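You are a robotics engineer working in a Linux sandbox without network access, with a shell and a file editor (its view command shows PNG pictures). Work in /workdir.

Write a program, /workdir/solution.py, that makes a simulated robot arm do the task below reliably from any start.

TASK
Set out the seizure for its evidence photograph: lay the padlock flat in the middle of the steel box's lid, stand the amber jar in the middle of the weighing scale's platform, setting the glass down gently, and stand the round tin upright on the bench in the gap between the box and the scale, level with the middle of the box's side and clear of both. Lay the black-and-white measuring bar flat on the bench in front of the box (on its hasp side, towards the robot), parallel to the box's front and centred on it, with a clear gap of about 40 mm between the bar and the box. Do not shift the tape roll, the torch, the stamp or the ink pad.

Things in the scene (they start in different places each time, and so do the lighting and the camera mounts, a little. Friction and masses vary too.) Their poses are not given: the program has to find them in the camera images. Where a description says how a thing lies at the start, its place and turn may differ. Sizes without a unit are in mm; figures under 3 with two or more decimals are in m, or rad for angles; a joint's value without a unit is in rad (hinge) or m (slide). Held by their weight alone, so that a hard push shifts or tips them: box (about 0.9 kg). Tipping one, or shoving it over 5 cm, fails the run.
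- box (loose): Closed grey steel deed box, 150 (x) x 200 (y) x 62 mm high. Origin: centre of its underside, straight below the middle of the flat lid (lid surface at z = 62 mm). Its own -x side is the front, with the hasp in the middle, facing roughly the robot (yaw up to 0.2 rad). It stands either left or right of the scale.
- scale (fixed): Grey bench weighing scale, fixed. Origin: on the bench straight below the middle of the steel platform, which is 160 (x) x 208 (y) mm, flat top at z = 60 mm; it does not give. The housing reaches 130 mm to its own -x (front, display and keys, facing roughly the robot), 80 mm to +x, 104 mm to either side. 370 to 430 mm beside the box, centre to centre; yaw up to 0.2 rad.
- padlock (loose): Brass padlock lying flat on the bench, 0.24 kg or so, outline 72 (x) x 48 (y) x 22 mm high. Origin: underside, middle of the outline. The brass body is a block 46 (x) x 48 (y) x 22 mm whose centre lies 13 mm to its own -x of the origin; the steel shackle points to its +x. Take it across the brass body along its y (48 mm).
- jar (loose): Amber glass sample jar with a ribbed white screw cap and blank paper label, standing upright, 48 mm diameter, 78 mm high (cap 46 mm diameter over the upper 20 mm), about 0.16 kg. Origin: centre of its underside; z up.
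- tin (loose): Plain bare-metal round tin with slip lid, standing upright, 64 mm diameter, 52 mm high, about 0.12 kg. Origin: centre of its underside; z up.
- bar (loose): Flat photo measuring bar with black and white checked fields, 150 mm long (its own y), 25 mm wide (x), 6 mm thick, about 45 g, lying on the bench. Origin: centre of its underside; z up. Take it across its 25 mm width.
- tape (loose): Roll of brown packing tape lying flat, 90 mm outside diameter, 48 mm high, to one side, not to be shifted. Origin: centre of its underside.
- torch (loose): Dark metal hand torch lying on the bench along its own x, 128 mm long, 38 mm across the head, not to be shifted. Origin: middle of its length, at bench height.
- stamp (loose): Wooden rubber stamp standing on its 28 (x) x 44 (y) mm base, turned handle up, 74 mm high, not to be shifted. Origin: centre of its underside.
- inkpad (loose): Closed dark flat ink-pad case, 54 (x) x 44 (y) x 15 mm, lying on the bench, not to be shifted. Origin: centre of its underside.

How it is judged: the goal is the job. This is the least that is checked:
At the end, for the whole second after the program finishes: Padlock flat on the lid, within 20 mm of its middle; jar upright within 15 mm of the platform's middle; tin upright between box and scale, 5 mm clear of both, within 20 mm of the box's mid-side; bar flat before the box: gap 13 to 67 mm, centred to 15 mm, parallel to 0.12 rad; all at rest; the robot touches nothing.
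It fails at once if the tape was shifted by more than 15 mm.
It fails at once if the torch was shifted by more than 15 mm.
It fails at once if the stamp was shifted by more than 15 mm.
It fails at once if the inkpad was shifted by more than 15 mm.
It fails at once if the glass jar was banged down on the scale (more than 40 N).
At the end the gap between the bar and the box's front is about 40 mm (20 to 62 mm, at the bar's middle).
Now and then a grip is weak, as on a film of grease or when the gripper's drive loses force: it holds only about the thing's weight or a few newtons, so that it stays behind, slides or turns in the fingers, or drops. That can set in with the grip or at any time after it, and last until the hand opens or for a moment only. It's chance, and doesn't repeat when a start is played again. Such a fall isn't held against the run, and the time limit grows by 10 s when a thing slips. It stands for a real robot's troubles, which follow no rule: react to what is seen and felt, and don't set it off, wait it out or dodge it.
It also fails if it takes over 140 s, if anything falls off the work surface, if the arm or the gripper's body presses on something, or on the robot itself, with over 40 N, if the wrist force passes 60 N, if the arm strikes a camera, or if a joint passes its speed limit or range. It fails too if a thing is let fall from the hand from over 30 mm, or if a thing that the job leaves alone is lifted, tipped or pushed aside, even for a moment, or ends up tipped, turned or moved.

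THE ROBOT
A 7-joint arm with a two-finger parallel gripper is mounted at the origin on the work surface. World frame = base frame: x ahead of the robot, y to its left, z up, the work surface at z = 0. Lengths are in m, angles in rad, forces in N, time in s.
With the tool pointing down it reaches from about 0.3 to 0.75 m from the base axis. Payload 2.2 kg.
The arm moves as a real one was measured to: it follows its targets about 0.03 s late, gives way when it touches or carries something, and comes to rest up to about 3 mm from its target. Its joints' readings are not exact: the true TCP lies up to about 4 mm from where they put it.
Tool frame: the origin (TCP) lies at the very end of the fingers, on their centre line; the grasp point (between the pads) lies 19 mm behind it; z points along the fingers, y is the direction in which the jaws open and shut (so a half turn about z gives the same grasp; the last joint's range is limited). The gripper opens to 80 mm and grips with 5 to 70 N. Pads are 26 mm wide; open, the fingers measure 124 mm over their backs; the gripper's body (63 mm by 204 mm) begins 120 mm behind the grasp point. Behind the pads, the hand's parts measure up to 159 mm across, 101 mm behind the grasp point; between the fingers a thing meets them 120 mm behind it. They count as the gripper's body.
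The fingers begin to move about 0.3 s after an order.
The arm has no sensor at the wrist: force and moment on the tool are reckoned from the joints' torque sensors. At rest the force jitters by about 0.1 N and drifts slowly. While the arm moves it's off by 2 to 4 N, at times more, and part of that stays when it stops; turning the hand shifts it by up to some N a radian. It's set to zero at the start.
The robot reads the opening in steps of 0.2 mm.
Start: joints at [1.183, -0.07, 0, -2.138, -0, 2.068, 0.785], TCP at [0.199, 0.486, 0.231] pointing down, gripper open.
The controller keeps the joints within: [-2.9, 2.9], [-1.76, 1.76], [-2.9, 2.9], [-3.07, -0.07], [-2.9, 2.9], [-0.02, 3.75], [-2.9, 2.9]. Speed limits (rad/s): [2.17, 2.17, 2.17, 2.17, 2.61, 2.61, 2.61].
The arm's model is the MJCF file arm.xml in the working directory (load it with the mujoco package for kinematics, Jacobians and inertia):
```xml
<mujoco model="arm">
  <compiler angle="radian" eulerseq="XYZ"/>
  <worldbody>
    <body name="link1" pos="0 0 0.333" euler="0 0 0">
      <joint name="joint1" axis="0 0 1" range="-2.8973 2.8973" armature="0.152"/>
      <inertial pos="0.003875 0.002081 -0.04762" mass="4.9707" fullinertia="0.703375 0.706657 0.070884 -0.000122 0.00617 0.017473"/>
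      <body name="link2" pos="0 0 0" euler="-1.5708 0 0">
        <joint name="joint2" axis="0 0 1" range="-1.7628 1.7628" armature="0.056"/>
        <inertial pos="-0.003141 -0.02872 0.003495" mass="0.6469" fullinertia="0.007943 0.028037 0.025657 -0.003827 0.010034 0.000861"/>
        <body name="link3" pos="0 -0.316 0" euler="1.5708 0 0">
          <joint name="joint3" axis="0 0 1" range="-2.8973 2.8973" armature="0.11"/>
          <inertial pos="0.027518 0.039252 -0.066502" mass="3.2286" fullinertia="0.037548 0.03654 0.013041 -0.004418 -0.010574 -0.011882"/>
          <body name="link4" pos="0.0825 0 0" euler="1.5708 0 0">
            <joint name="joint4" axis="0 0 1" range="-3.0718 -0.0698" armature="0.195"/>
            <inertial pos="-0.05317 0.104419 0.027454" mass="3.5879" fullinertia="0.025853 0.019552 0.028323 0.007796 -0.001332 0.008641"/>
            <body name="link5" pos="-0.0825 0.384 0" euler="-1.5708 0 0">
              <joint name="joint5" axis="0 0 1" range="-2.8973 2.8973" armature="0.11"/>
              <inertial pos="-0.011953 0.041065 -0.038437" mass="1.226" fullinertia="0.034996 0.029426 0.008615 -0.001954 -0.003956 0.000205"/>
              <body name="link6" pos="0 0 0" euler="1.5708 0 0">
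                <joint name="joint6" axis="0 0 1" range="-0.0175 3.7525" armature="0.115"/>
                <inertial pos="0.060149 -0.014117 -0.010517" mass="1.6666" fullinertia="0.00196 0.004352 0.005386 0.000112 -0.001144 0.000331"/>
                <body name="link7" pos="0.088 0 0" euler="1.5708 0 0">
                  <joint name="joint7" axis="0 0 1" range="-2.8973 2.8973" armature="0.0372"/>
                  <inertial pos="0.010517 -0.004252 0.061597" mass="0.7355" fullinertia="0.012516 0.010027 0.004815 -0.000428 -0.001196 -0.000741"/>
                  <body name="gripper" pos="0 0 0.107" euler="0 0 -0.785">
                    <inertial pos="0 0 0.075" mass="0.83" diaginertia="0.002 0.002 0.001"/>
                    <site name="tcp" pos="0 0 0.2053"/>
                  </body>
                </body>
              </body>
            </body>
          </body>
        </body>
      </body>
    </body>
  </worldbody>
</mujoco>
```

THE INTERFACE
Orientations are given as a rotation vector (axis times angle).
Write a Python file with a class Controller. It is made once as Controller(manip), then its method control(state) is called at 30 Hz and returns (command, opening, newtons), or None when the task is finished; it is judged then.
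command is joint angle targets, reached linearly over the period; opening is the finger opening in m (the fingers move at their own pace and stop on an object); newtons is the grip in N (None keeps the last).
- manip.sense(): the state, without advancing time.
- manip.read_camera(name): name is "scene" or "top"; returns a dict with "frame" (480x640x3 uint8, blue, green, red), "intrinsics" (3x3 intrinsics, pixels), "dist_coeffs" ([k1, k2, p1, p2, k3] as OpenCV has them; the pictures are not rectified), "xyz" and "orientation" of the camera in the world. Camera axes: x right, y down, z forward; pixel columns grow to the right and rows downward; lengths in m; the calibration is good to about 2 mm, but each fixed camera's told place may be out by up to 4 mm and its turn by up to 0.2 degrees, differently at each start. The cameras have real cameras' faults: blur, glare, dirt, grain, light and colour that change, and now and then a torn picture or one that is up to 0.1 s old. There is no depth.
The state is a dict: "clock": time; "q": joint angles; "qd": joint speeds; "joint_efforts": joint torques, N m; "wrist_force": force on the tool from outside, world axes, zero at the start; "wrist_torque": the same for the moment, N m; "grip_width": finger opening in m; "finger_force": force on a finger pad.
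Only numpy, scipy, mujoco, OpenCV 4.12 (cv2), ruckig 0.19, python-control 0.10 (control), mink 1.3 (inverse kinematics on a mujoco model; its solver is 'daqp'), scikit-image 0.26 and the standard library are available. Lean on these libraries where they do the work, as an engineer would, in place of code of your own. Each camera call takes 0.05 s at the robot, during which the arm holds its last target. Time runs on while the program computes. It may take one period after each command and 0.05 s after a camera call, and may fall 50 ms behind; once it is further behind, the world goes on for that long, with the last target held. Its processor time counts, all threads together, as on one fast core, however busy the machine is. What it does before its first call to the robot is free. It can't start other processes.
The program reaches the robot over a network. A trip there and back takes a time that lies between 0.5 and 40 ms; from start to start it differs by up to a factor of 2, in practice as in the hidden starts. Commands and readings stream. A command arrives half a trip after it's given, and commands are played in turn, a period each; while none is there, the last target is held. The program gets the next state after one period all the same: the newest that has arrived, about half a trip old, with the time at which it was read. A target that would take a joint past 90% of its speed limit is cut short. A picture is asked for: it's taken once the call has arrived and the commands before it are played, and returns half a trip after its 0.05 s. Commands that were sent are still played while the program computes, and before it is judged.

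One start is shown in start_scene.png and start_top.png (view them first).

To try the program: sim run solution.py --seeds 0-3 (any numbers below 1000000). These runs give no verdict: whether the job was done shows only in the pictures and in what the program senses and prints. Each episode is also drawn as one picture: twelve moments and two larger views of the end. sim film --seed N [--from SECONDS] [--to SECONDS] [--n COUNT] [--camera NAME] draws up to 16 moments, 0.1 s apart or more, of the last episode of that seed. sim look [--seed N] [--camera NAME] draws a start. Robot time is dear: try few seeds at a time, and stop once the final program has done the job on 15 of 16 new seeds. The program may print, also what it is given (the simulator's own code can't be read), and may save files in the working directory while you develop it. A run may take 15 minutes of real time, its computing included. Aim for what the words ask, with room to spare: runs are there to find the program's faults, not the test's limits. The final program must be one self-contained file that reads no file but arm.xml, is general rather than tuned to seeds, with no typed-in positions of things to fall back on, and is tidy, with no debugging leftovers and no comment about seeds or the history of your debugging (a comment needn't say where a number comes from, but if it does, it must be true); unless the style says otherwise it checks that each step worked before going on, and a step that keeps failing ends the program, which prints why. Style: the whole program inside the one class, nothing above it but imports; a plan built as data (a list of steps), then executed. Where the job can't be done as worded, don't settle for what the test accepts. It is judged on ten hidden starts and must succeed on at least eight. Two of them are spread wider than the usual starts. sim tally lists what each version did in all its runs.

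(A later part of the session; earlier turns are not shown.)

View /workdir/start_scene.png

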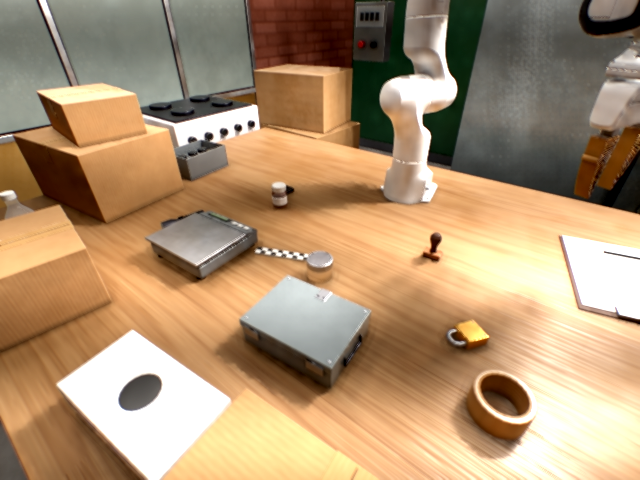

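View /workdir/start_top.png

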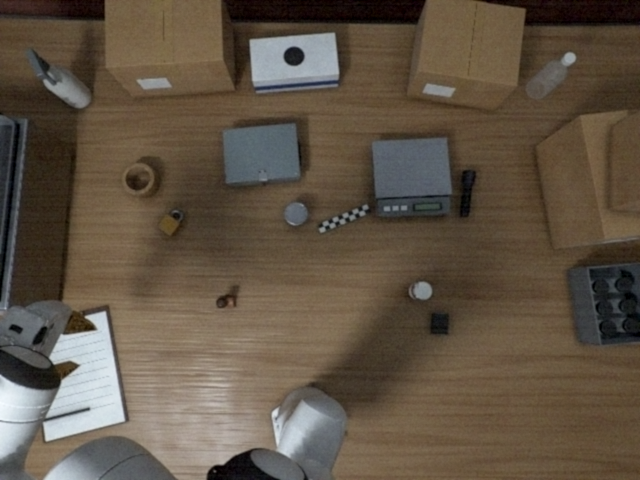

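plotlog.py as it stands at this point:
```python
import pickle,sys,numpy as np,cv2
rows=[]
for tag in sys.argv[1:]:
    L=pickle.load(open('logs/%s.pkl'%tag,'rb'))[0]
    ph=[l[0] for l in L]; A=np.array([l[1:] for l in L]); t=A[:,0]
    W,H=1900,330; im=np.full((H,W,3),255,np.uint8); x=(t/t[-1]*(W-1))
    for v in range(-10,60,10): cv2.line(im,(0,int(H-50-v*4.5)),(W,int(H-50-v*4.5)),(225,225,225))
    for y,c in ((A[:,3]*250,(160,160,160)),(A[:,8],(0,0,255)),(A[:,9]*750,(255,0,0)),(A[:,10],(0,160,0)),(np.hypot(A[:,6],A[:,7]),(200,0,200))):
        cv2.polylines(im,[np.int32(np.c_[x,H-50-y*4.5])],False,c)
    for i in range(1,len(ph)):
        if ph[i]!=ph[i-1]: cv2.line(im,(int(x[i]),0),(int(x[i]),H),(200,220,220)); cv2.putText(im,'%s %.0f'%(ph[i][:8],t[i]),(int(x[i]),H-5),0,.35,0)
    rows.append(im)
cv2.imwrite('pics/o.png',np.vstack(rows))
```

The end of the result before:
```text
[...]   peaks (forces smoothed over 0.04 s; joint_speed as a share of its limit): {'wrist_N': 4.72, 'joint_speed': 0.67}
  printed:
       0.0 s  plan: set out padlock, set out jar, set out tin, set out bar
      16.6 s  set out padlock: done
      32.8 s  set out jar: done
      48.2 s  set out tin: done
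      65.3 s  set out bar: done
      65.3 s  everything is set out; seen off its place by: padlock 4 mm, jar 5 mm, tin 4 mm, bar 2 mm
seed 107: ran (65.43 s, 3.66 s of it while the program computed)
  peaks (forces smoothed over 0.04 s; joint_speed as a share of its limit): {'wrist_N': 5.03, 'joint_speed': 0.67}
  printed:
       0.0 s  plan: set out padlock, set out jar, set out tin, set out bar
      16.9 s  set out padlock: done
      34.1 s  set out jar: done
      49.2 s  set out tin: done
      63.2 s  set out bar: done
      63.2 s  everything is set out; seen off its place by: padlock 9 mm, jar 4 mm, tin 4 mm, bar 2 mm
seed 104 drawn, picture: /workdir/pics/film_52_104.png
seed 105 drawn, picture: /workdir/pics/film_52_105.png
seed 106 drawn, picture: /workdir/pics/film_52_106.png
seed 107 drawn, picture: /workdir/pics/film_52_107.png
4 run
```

```bash
cd /workdir; sim run solution.py --seeds 108-111 | grep -v "drawn\|: done\|printed"
```

```bash
cd /workdir; cat > ends.py <<'E'
import cv2,glob,sys,os,numpy as np
T=[]
for s in range(int(sys.argv[1]),int(sys.argv[2])+1):
    im=cv2.imread(max(glob.glob('pics/film_*_%d.png'%s),key=os.path.getmtime))
    a=cv2.resize(im[770:1010,110:490],None,fx=1.35,fy=1.35,interpolation=2); b=cv2.resize(im[830:1070,730:1080],None,fx=1.35,fy=1.35,interpolation=2)
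    t=np.hstack([a,b]); cv2.putText(t,str(s),(5,22),0,.8,(0,0,255),2); T.append(t)
cv2.imwrite('pics/o.png',np.vstack([np.hstack(T[i:i+2]) for i in range(0,len(T),2)]))
E
python ends.py 104 111
```

View /workdir/pics/o.png

```text
seed 108: ran (64.87 s, 2.93 s of it while the program computed)
  peaks (forces smoothed over 0.04 s; joint_speed as a share of its limit): {'wrist_N': 6.31, 'joint_speed': 0.58}
       0.0 s  plan: set out padlock, set out jar, set out tin, set out bar
      62.8 s  everything is set out; seen off its place by: padlock 1 mm, jar 2 mm, tin 2 mm, bar 2 mm
seed 109: ran (61.42 s, 3.85 s of it while the program computed)
  peaks (forces smoothed over 0.04 s; joint_speed as a share of its limit): {'wrist_N': 6.56, 'joint_speed': 0.67}
       0.0 s  plan: set out padlock, set out jar, set out tin, set out bar
      59.3 s  everything is set out; seen off its place by: padlock 6 mm, jar 2 mm, tin 3 mm, bar 2 mm
seed 110: ran (75.54 s, 3.63 s of it while the program computed)
  peaks (forces smoothed over 0.04 s; joint_speed as a share of its limit): {'wrist_N': 5.19, 'joint_speed': 0.67}
       0.0 s  plan: set out padlock, set out jar, set out tin, set out bar
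      31.0 s  set out jar: it is not where it should be
      31.0 s  plan: set out jar, set out tin, set out bar
      73.3 s  everything is set out; seen off its place by: padlock 4 mm, jar 1 mm, tin 2 mm, bar 2 mm
seed 111: ran (82.99 s, 4.8 s of it while the program computed)
  peaks (forces smoothed over 0.04 s; joint_speed as a share of its limit): {'wrist_N': 6.24, 'joint_speed': 0.68}
       0.0 s  plan: set out padlock, set out jar, set out tin, set out bar
      43.6 s  set out tin: it slipped
      43.6 s  plan: set out bar, set out tin
      52.8 s  set out bar: the grip was weak
      52.8 s  plan: set out bar, set out tin
      81.0 s  everything is set out; seen off its place by: padlock 4 mm, jar 1 mm, tin 2 mm, bar 1 mm
4 run
```

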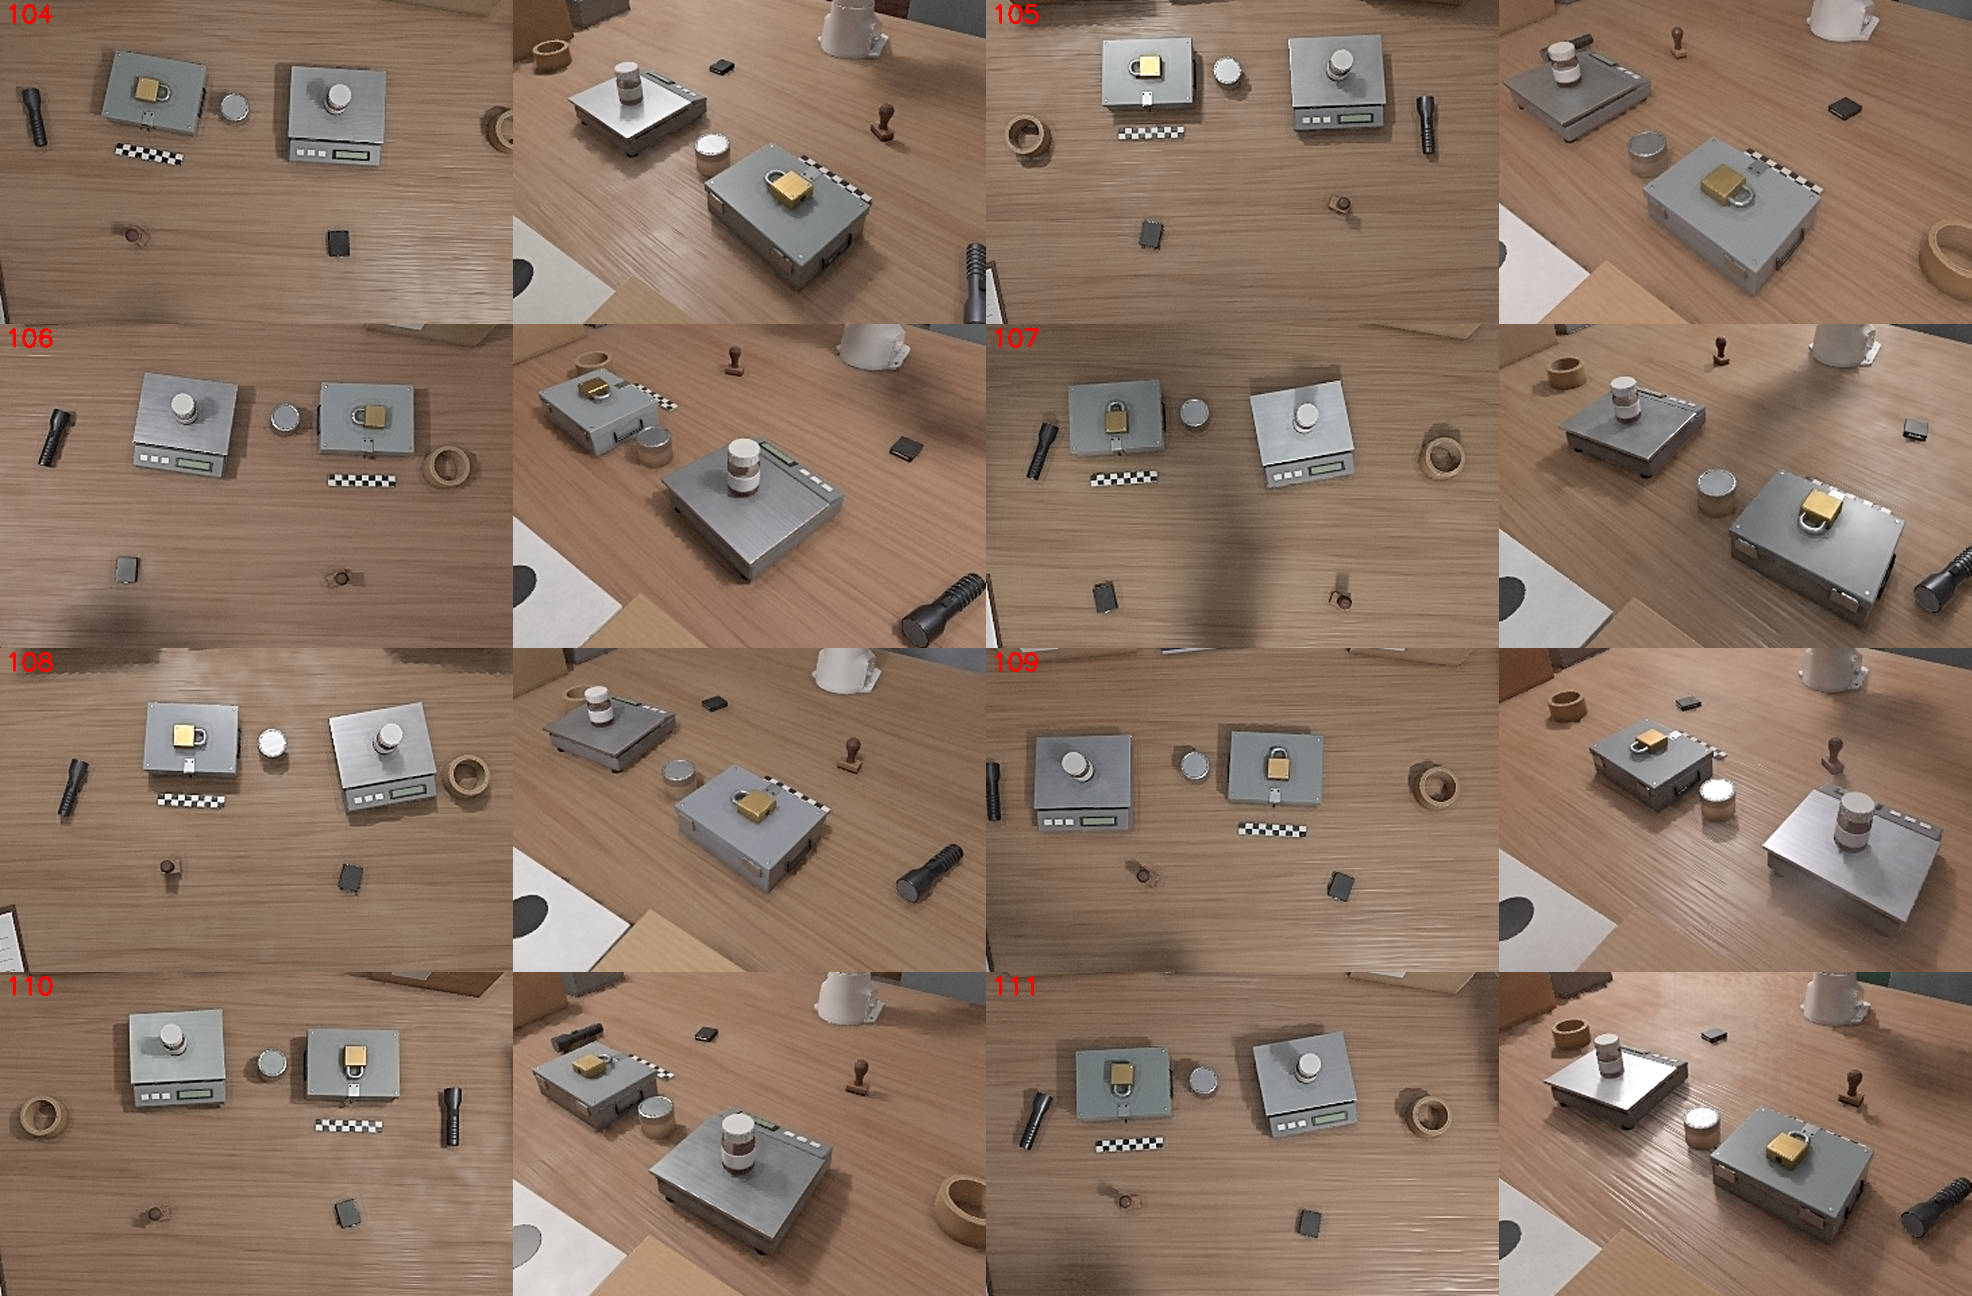

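```bash
cd /workdir; for r in 112-115 116-119; do sim run solution.py --seeds $r | grep -v "drawn\|: done\|printed"; done; python ends.py 112 119
```

View /workdir/pics/o.png

```text
seed 112: ran (61.65 s, 3.23 s of it while the program computed)
  peaks (forces smoothed over 0.04 s; joint_speed as a share of its limit): {'wrist_N': 5.84, 'joint_speed': 0.68}
       0.0 s  plan: set out padlock, set out jar, set out tin, set out bar
      59.5 s  everything is set out; seen off its place by: padlock 2 mm, jar 8 mm, tin 1 mm, bar 2 mm
seed 113: ran (70.87 s, 4.12 s of it while the program computed)
  peaks (forces smoothed over 0.04 s; joint_speed as a share of its limit): {'wrist_N': 5.96, 'joint_speed': 0.68}
       0.0 s  plan: set out jar, drag clear padlock, set out padlock, set out tin, set out bar
      68.6 s  everything is set out; seen off its place by: padlock 1 mm, jar 2 mm, tin 2 mm, bar 1 mm
seed 114: ran (63.94 s, 3.98 s of it while the program computed)
  peaks (forces smoothed over 0.04 s; joint_speed as a share of its limit): {'wrist_N': 4.88, 'joint_speed': 0.68}
       0.0 s  plan: set out jar, set out padlock, set out tin, set out bar
      61.8 s  everything is set out; seen off its place by: padlock 4 mm, jar 4 mm, tin 5 mm, bar 2 mm
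seed 115: ran (66.71 s, 4.6 s of it while the program computed)
  peaks (forces smoothed over 0.04 s; joint_speed as a share of its limit): {'wrist_N': 5.23, 'joint_speed': 0.68}
       0.0 s  plan: set out padlock, set out jar, set out tin, set out bar
      64.5 s  everything is set out; seen off its place by: padlock 5 mm, jar 5 mm, tin 3 mm, bar 2 mm
4 run
seed 116: ran (65.32 s, 3.69 s of it while the program computed)
  peaks (forces smoothed over 0.04 s; joint_speed as a share of its limit): {'wrist_N': 6.17, 'joint_speed': 0.68}
       0.0 s  plan: set out padlock, set out jar, set out tin, set out bar
      63.0 s  everything is set out; seen off its place by: padlock 6 mm, jar 4 mm, tin 4 mm, bar 1 mm
seed 117: ran (63.69 s, 3.59 s of it while the program computed)
  peaks (forces smoothed over 0.04 s; joint_speed as a share of its limit): {'wrist_N': 12.45, 'joint_speed': 0.57}
       0.0 s  plan: set out padlock, set out jar, set out tin, set out bar
      61.6 s  everything is set out; seen off its place by: padlock 3 mm, jar 4 mm, tin 2 mm, bar 3 mm
seed 118: ran (85.64 s, 5.12 s of it while the program computed)
  peaks (forces smoothed over 0.04 s; joint_speed as a share of its limit): {'wrist_N': 6.2, 'joint_speed': 0.68}
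       0.0 s  plan: set out padlock, set out jar, set out tin, set out bar
      12.7 s  set out padlock: it slipped
      12.7 s  plan: set out padlock, set out jar, set out tin, set out bar
      38.1 s  set out jar: it slipped
      38.1 s  plan: set out jar, set out tin, set out bar
      83.4 s  everything is set out; seen off its place by: padlock 4 mm, jar 2 mm, tin 4 mm, bar 0 mm
seed 119: ran (62.82 s, 3.86 s of it while the program computed)
  peaks (forces smoothed over 0.04 s; joint_speed as a share of its limit): {'wrist_N': 4.94, 'joint_speed': 0.67}
       0.0 s  plan: set out padlock, set out jar, set out tin, set out bar
      60.7 s  everything is set out; seen off its place by: padlock 5 mm, jar 4 mm, tin 2 mm, bar 1 mm
4 run
```

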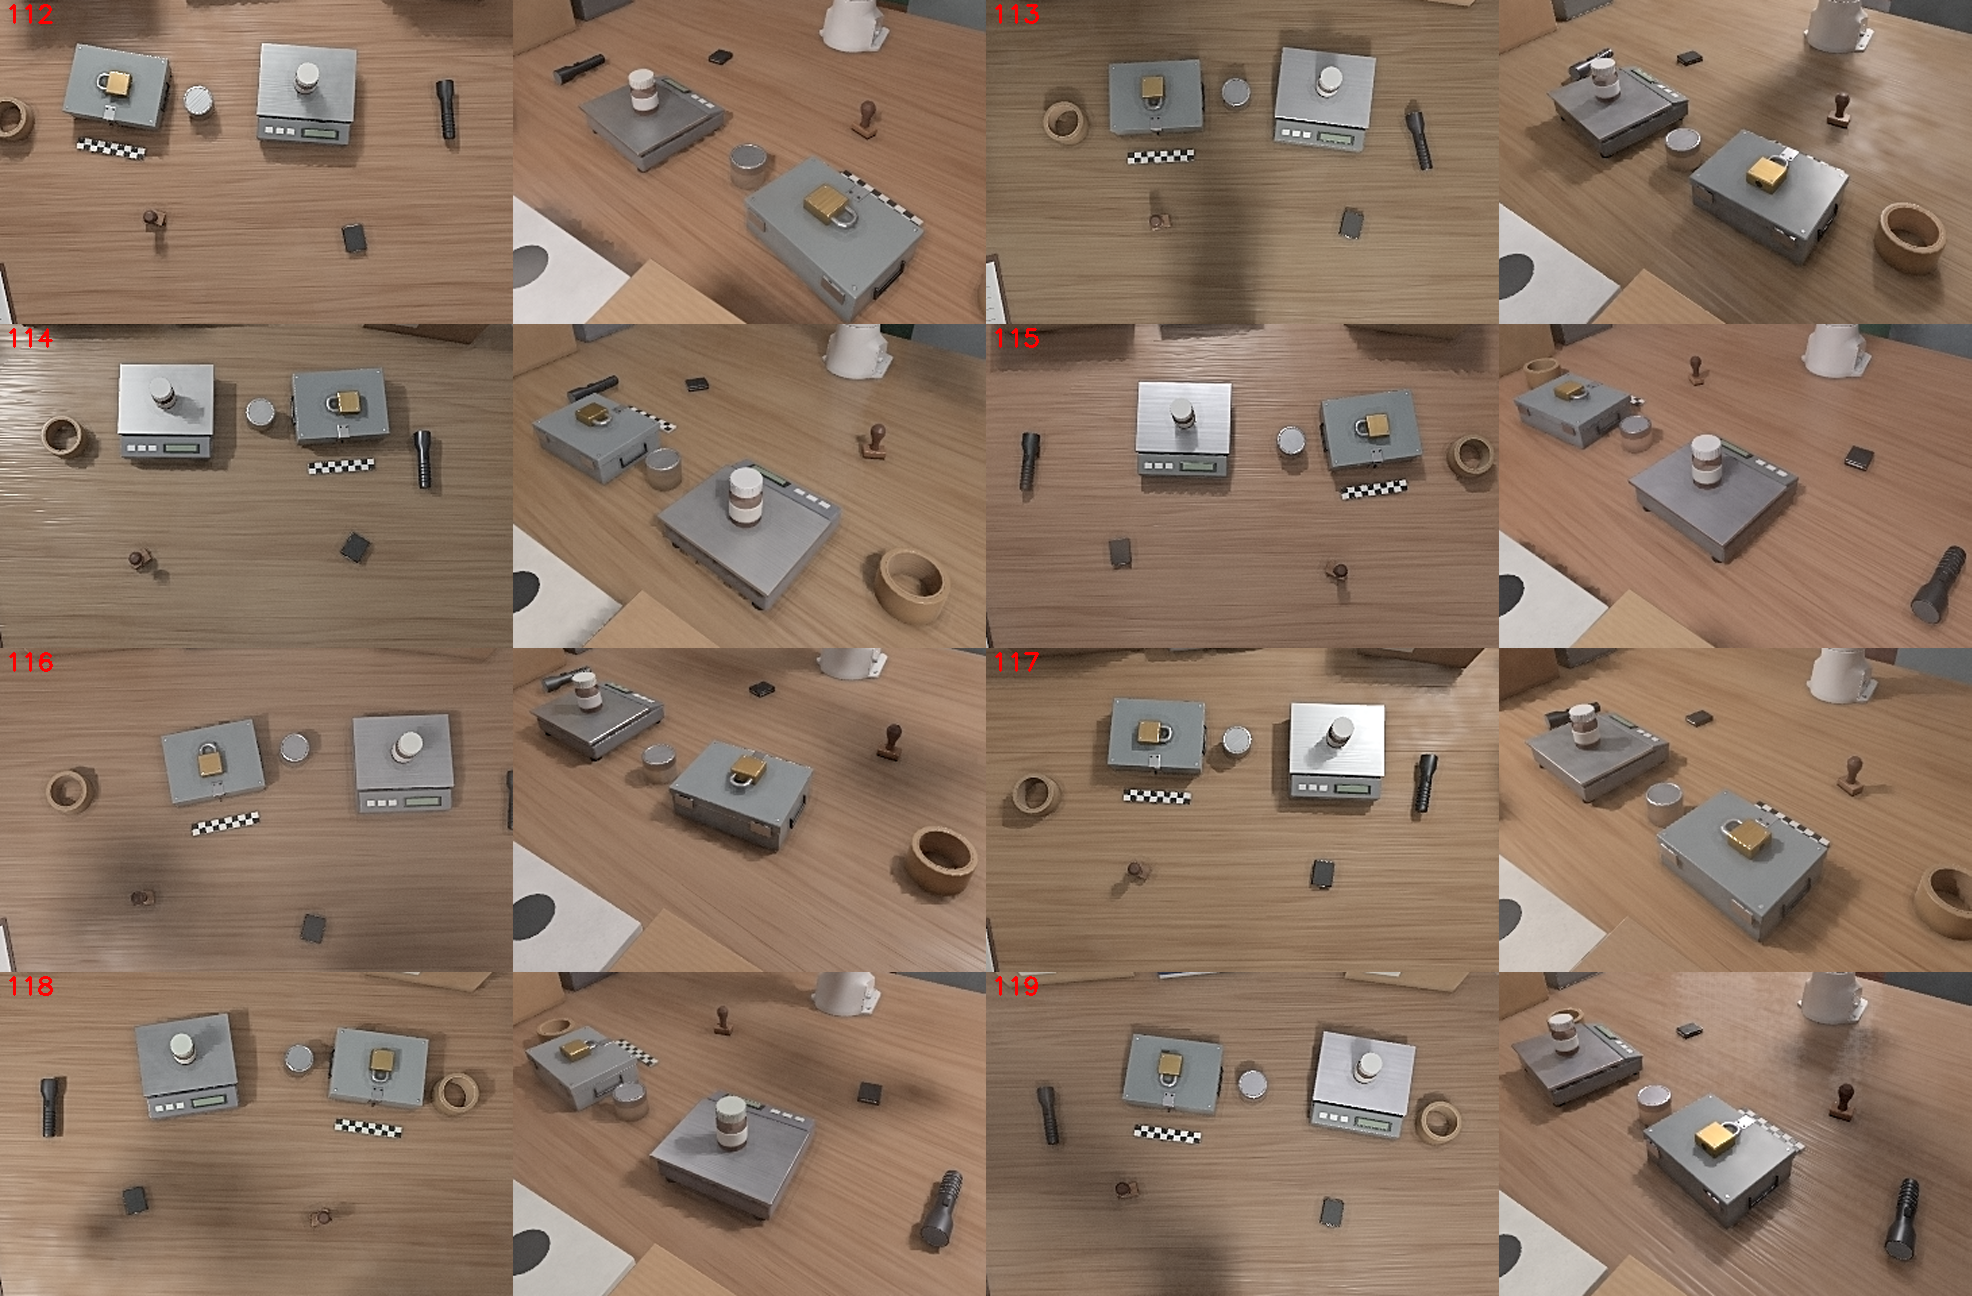

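```bash
cd /workdir; python - <<'E'
import cv2,glob,os,numpy as np
T=[]
for s in range(104,120):
    im=cv2.imread(max(glob.glob('pics/film_*_%d.png'%s),key=os.path.getmtime)).astype(np.float32)
    a,b=im[0:225,0:300],im[450:675,900:1200]; b=b*np.median(a)/np.median(b)
    d=cv2.GaussianBlur(np.abs(a-b).max(2),(0,0),.7); t=a*.8; t[d>22]=(0,0,255)
    t=cv2.resize(np.uint8(t[55:225,40:300]),None,fx=1.85,fy=1.85,interpolation=0); cv2.putText(t,str(s),(5,22),0,.8,(0,255,0),2); T.append(t)
cv2.imwrite('pics/o.png',np.vstack([np.hstack(T[i:i+4]) for i in range(0,16,4)]))
E
md5sum solution.py; sim tally
```

View /workdir/pics/o.png

```text
03aa6465a308d333eca3b1e2ebeabef3  solution.py
version 1, capture.py: 24 runs, on seeds 0-23; peak wrist force 0 N, highest fall 0 mm, largest shift of a thing to be left alone 0 mm
version 2, exp1.py: 1 runs, on seeds 1; peak wrist force 18 N, highest fall 0 mm, largest shift of a thing to be left alone 0 mm
version 3, exp2.py: 1 runs, on seeds 1; peak wrist force 8 N, highest fall 0 mm, largest shift of a thing to be left alone 0 mm
version 4, dev.py: 4 runs, on seeds 0-3; peak wrist force 7 N, highest fall 0 mm, largest shift of a thing to be left alone 0 mm
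version 5, dev.py: 5 runs, on seeds 19-23; peak wrist force 7 N, highest fall 0 mm, largest shift of a thing to be left alone 0 mm
version 6, test.py: 1 runs, on seeds 1; peak wrist force 13 N, highest fall 0 mm, largest shift of a thing to be left alone 0 mm
version 7, test.py: 3 runs, on seeds 30-32; peak wrist force 6 N, highest fall 15 mm, largest shift of a thing to be left alone 0 mm
version 8, dev.py: 4 runs, on seeds 40-43; peak wrist force 7 N, highest fall 0 mm, largest shift of a thing to be left alone 0 mm
version 9, test.py: 1 runs, on seeds 44; peak wrist force 14 N, highest fall 4 mm, largest shift of a thing to be left alone 0 mm
version 10, solution.py: 4 runs, on seeds 100-103; peak wrist force 0 N, highest fall 0 mm, largest shift of a thing to be left alone 0 mm
version 11, solution.py as it stands: 16 runs, on seeds 104-119; peak wrist force 12 N, highest fall 0 mm, largest shift of a thing to be left alone 0 mm
```

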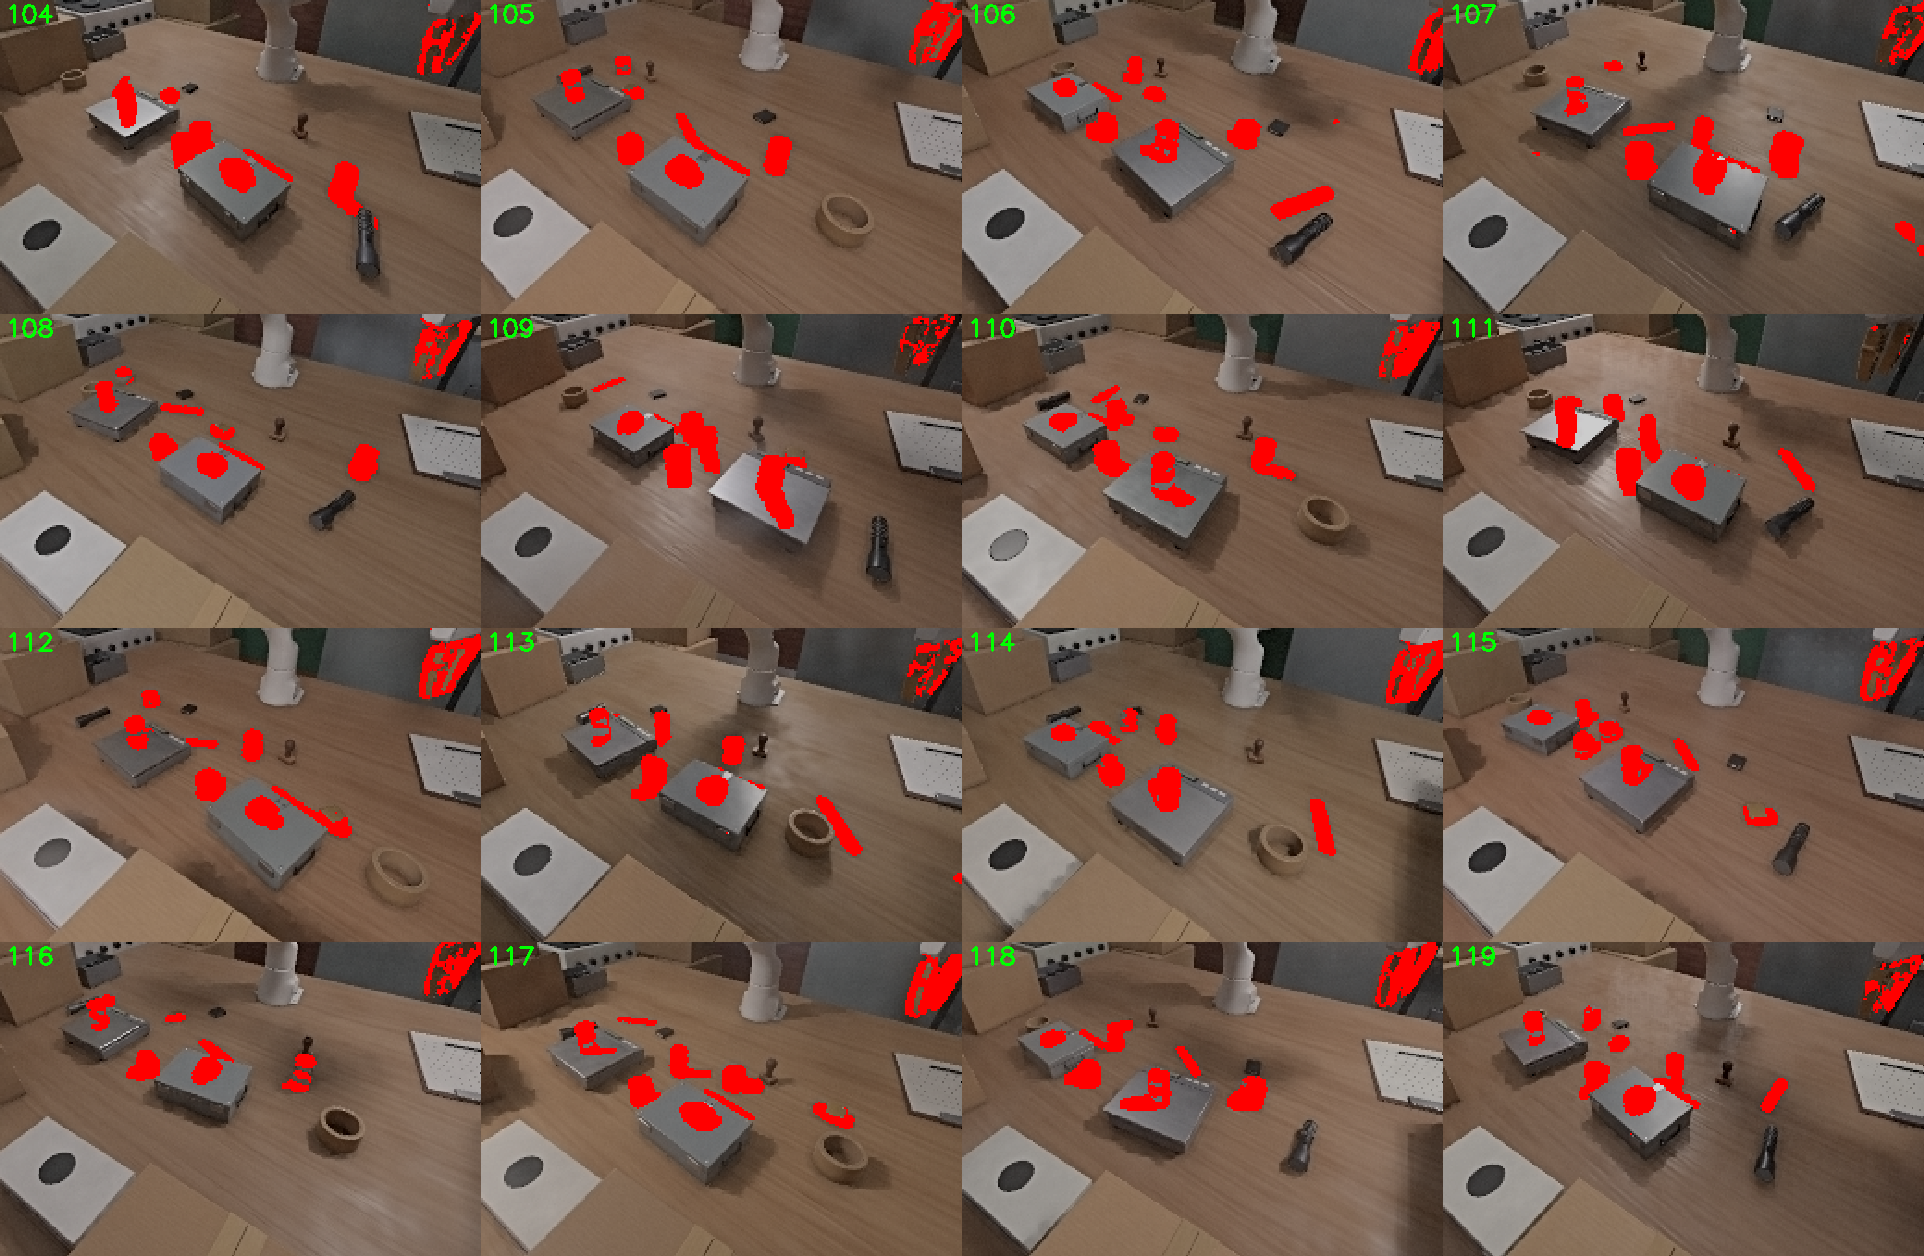

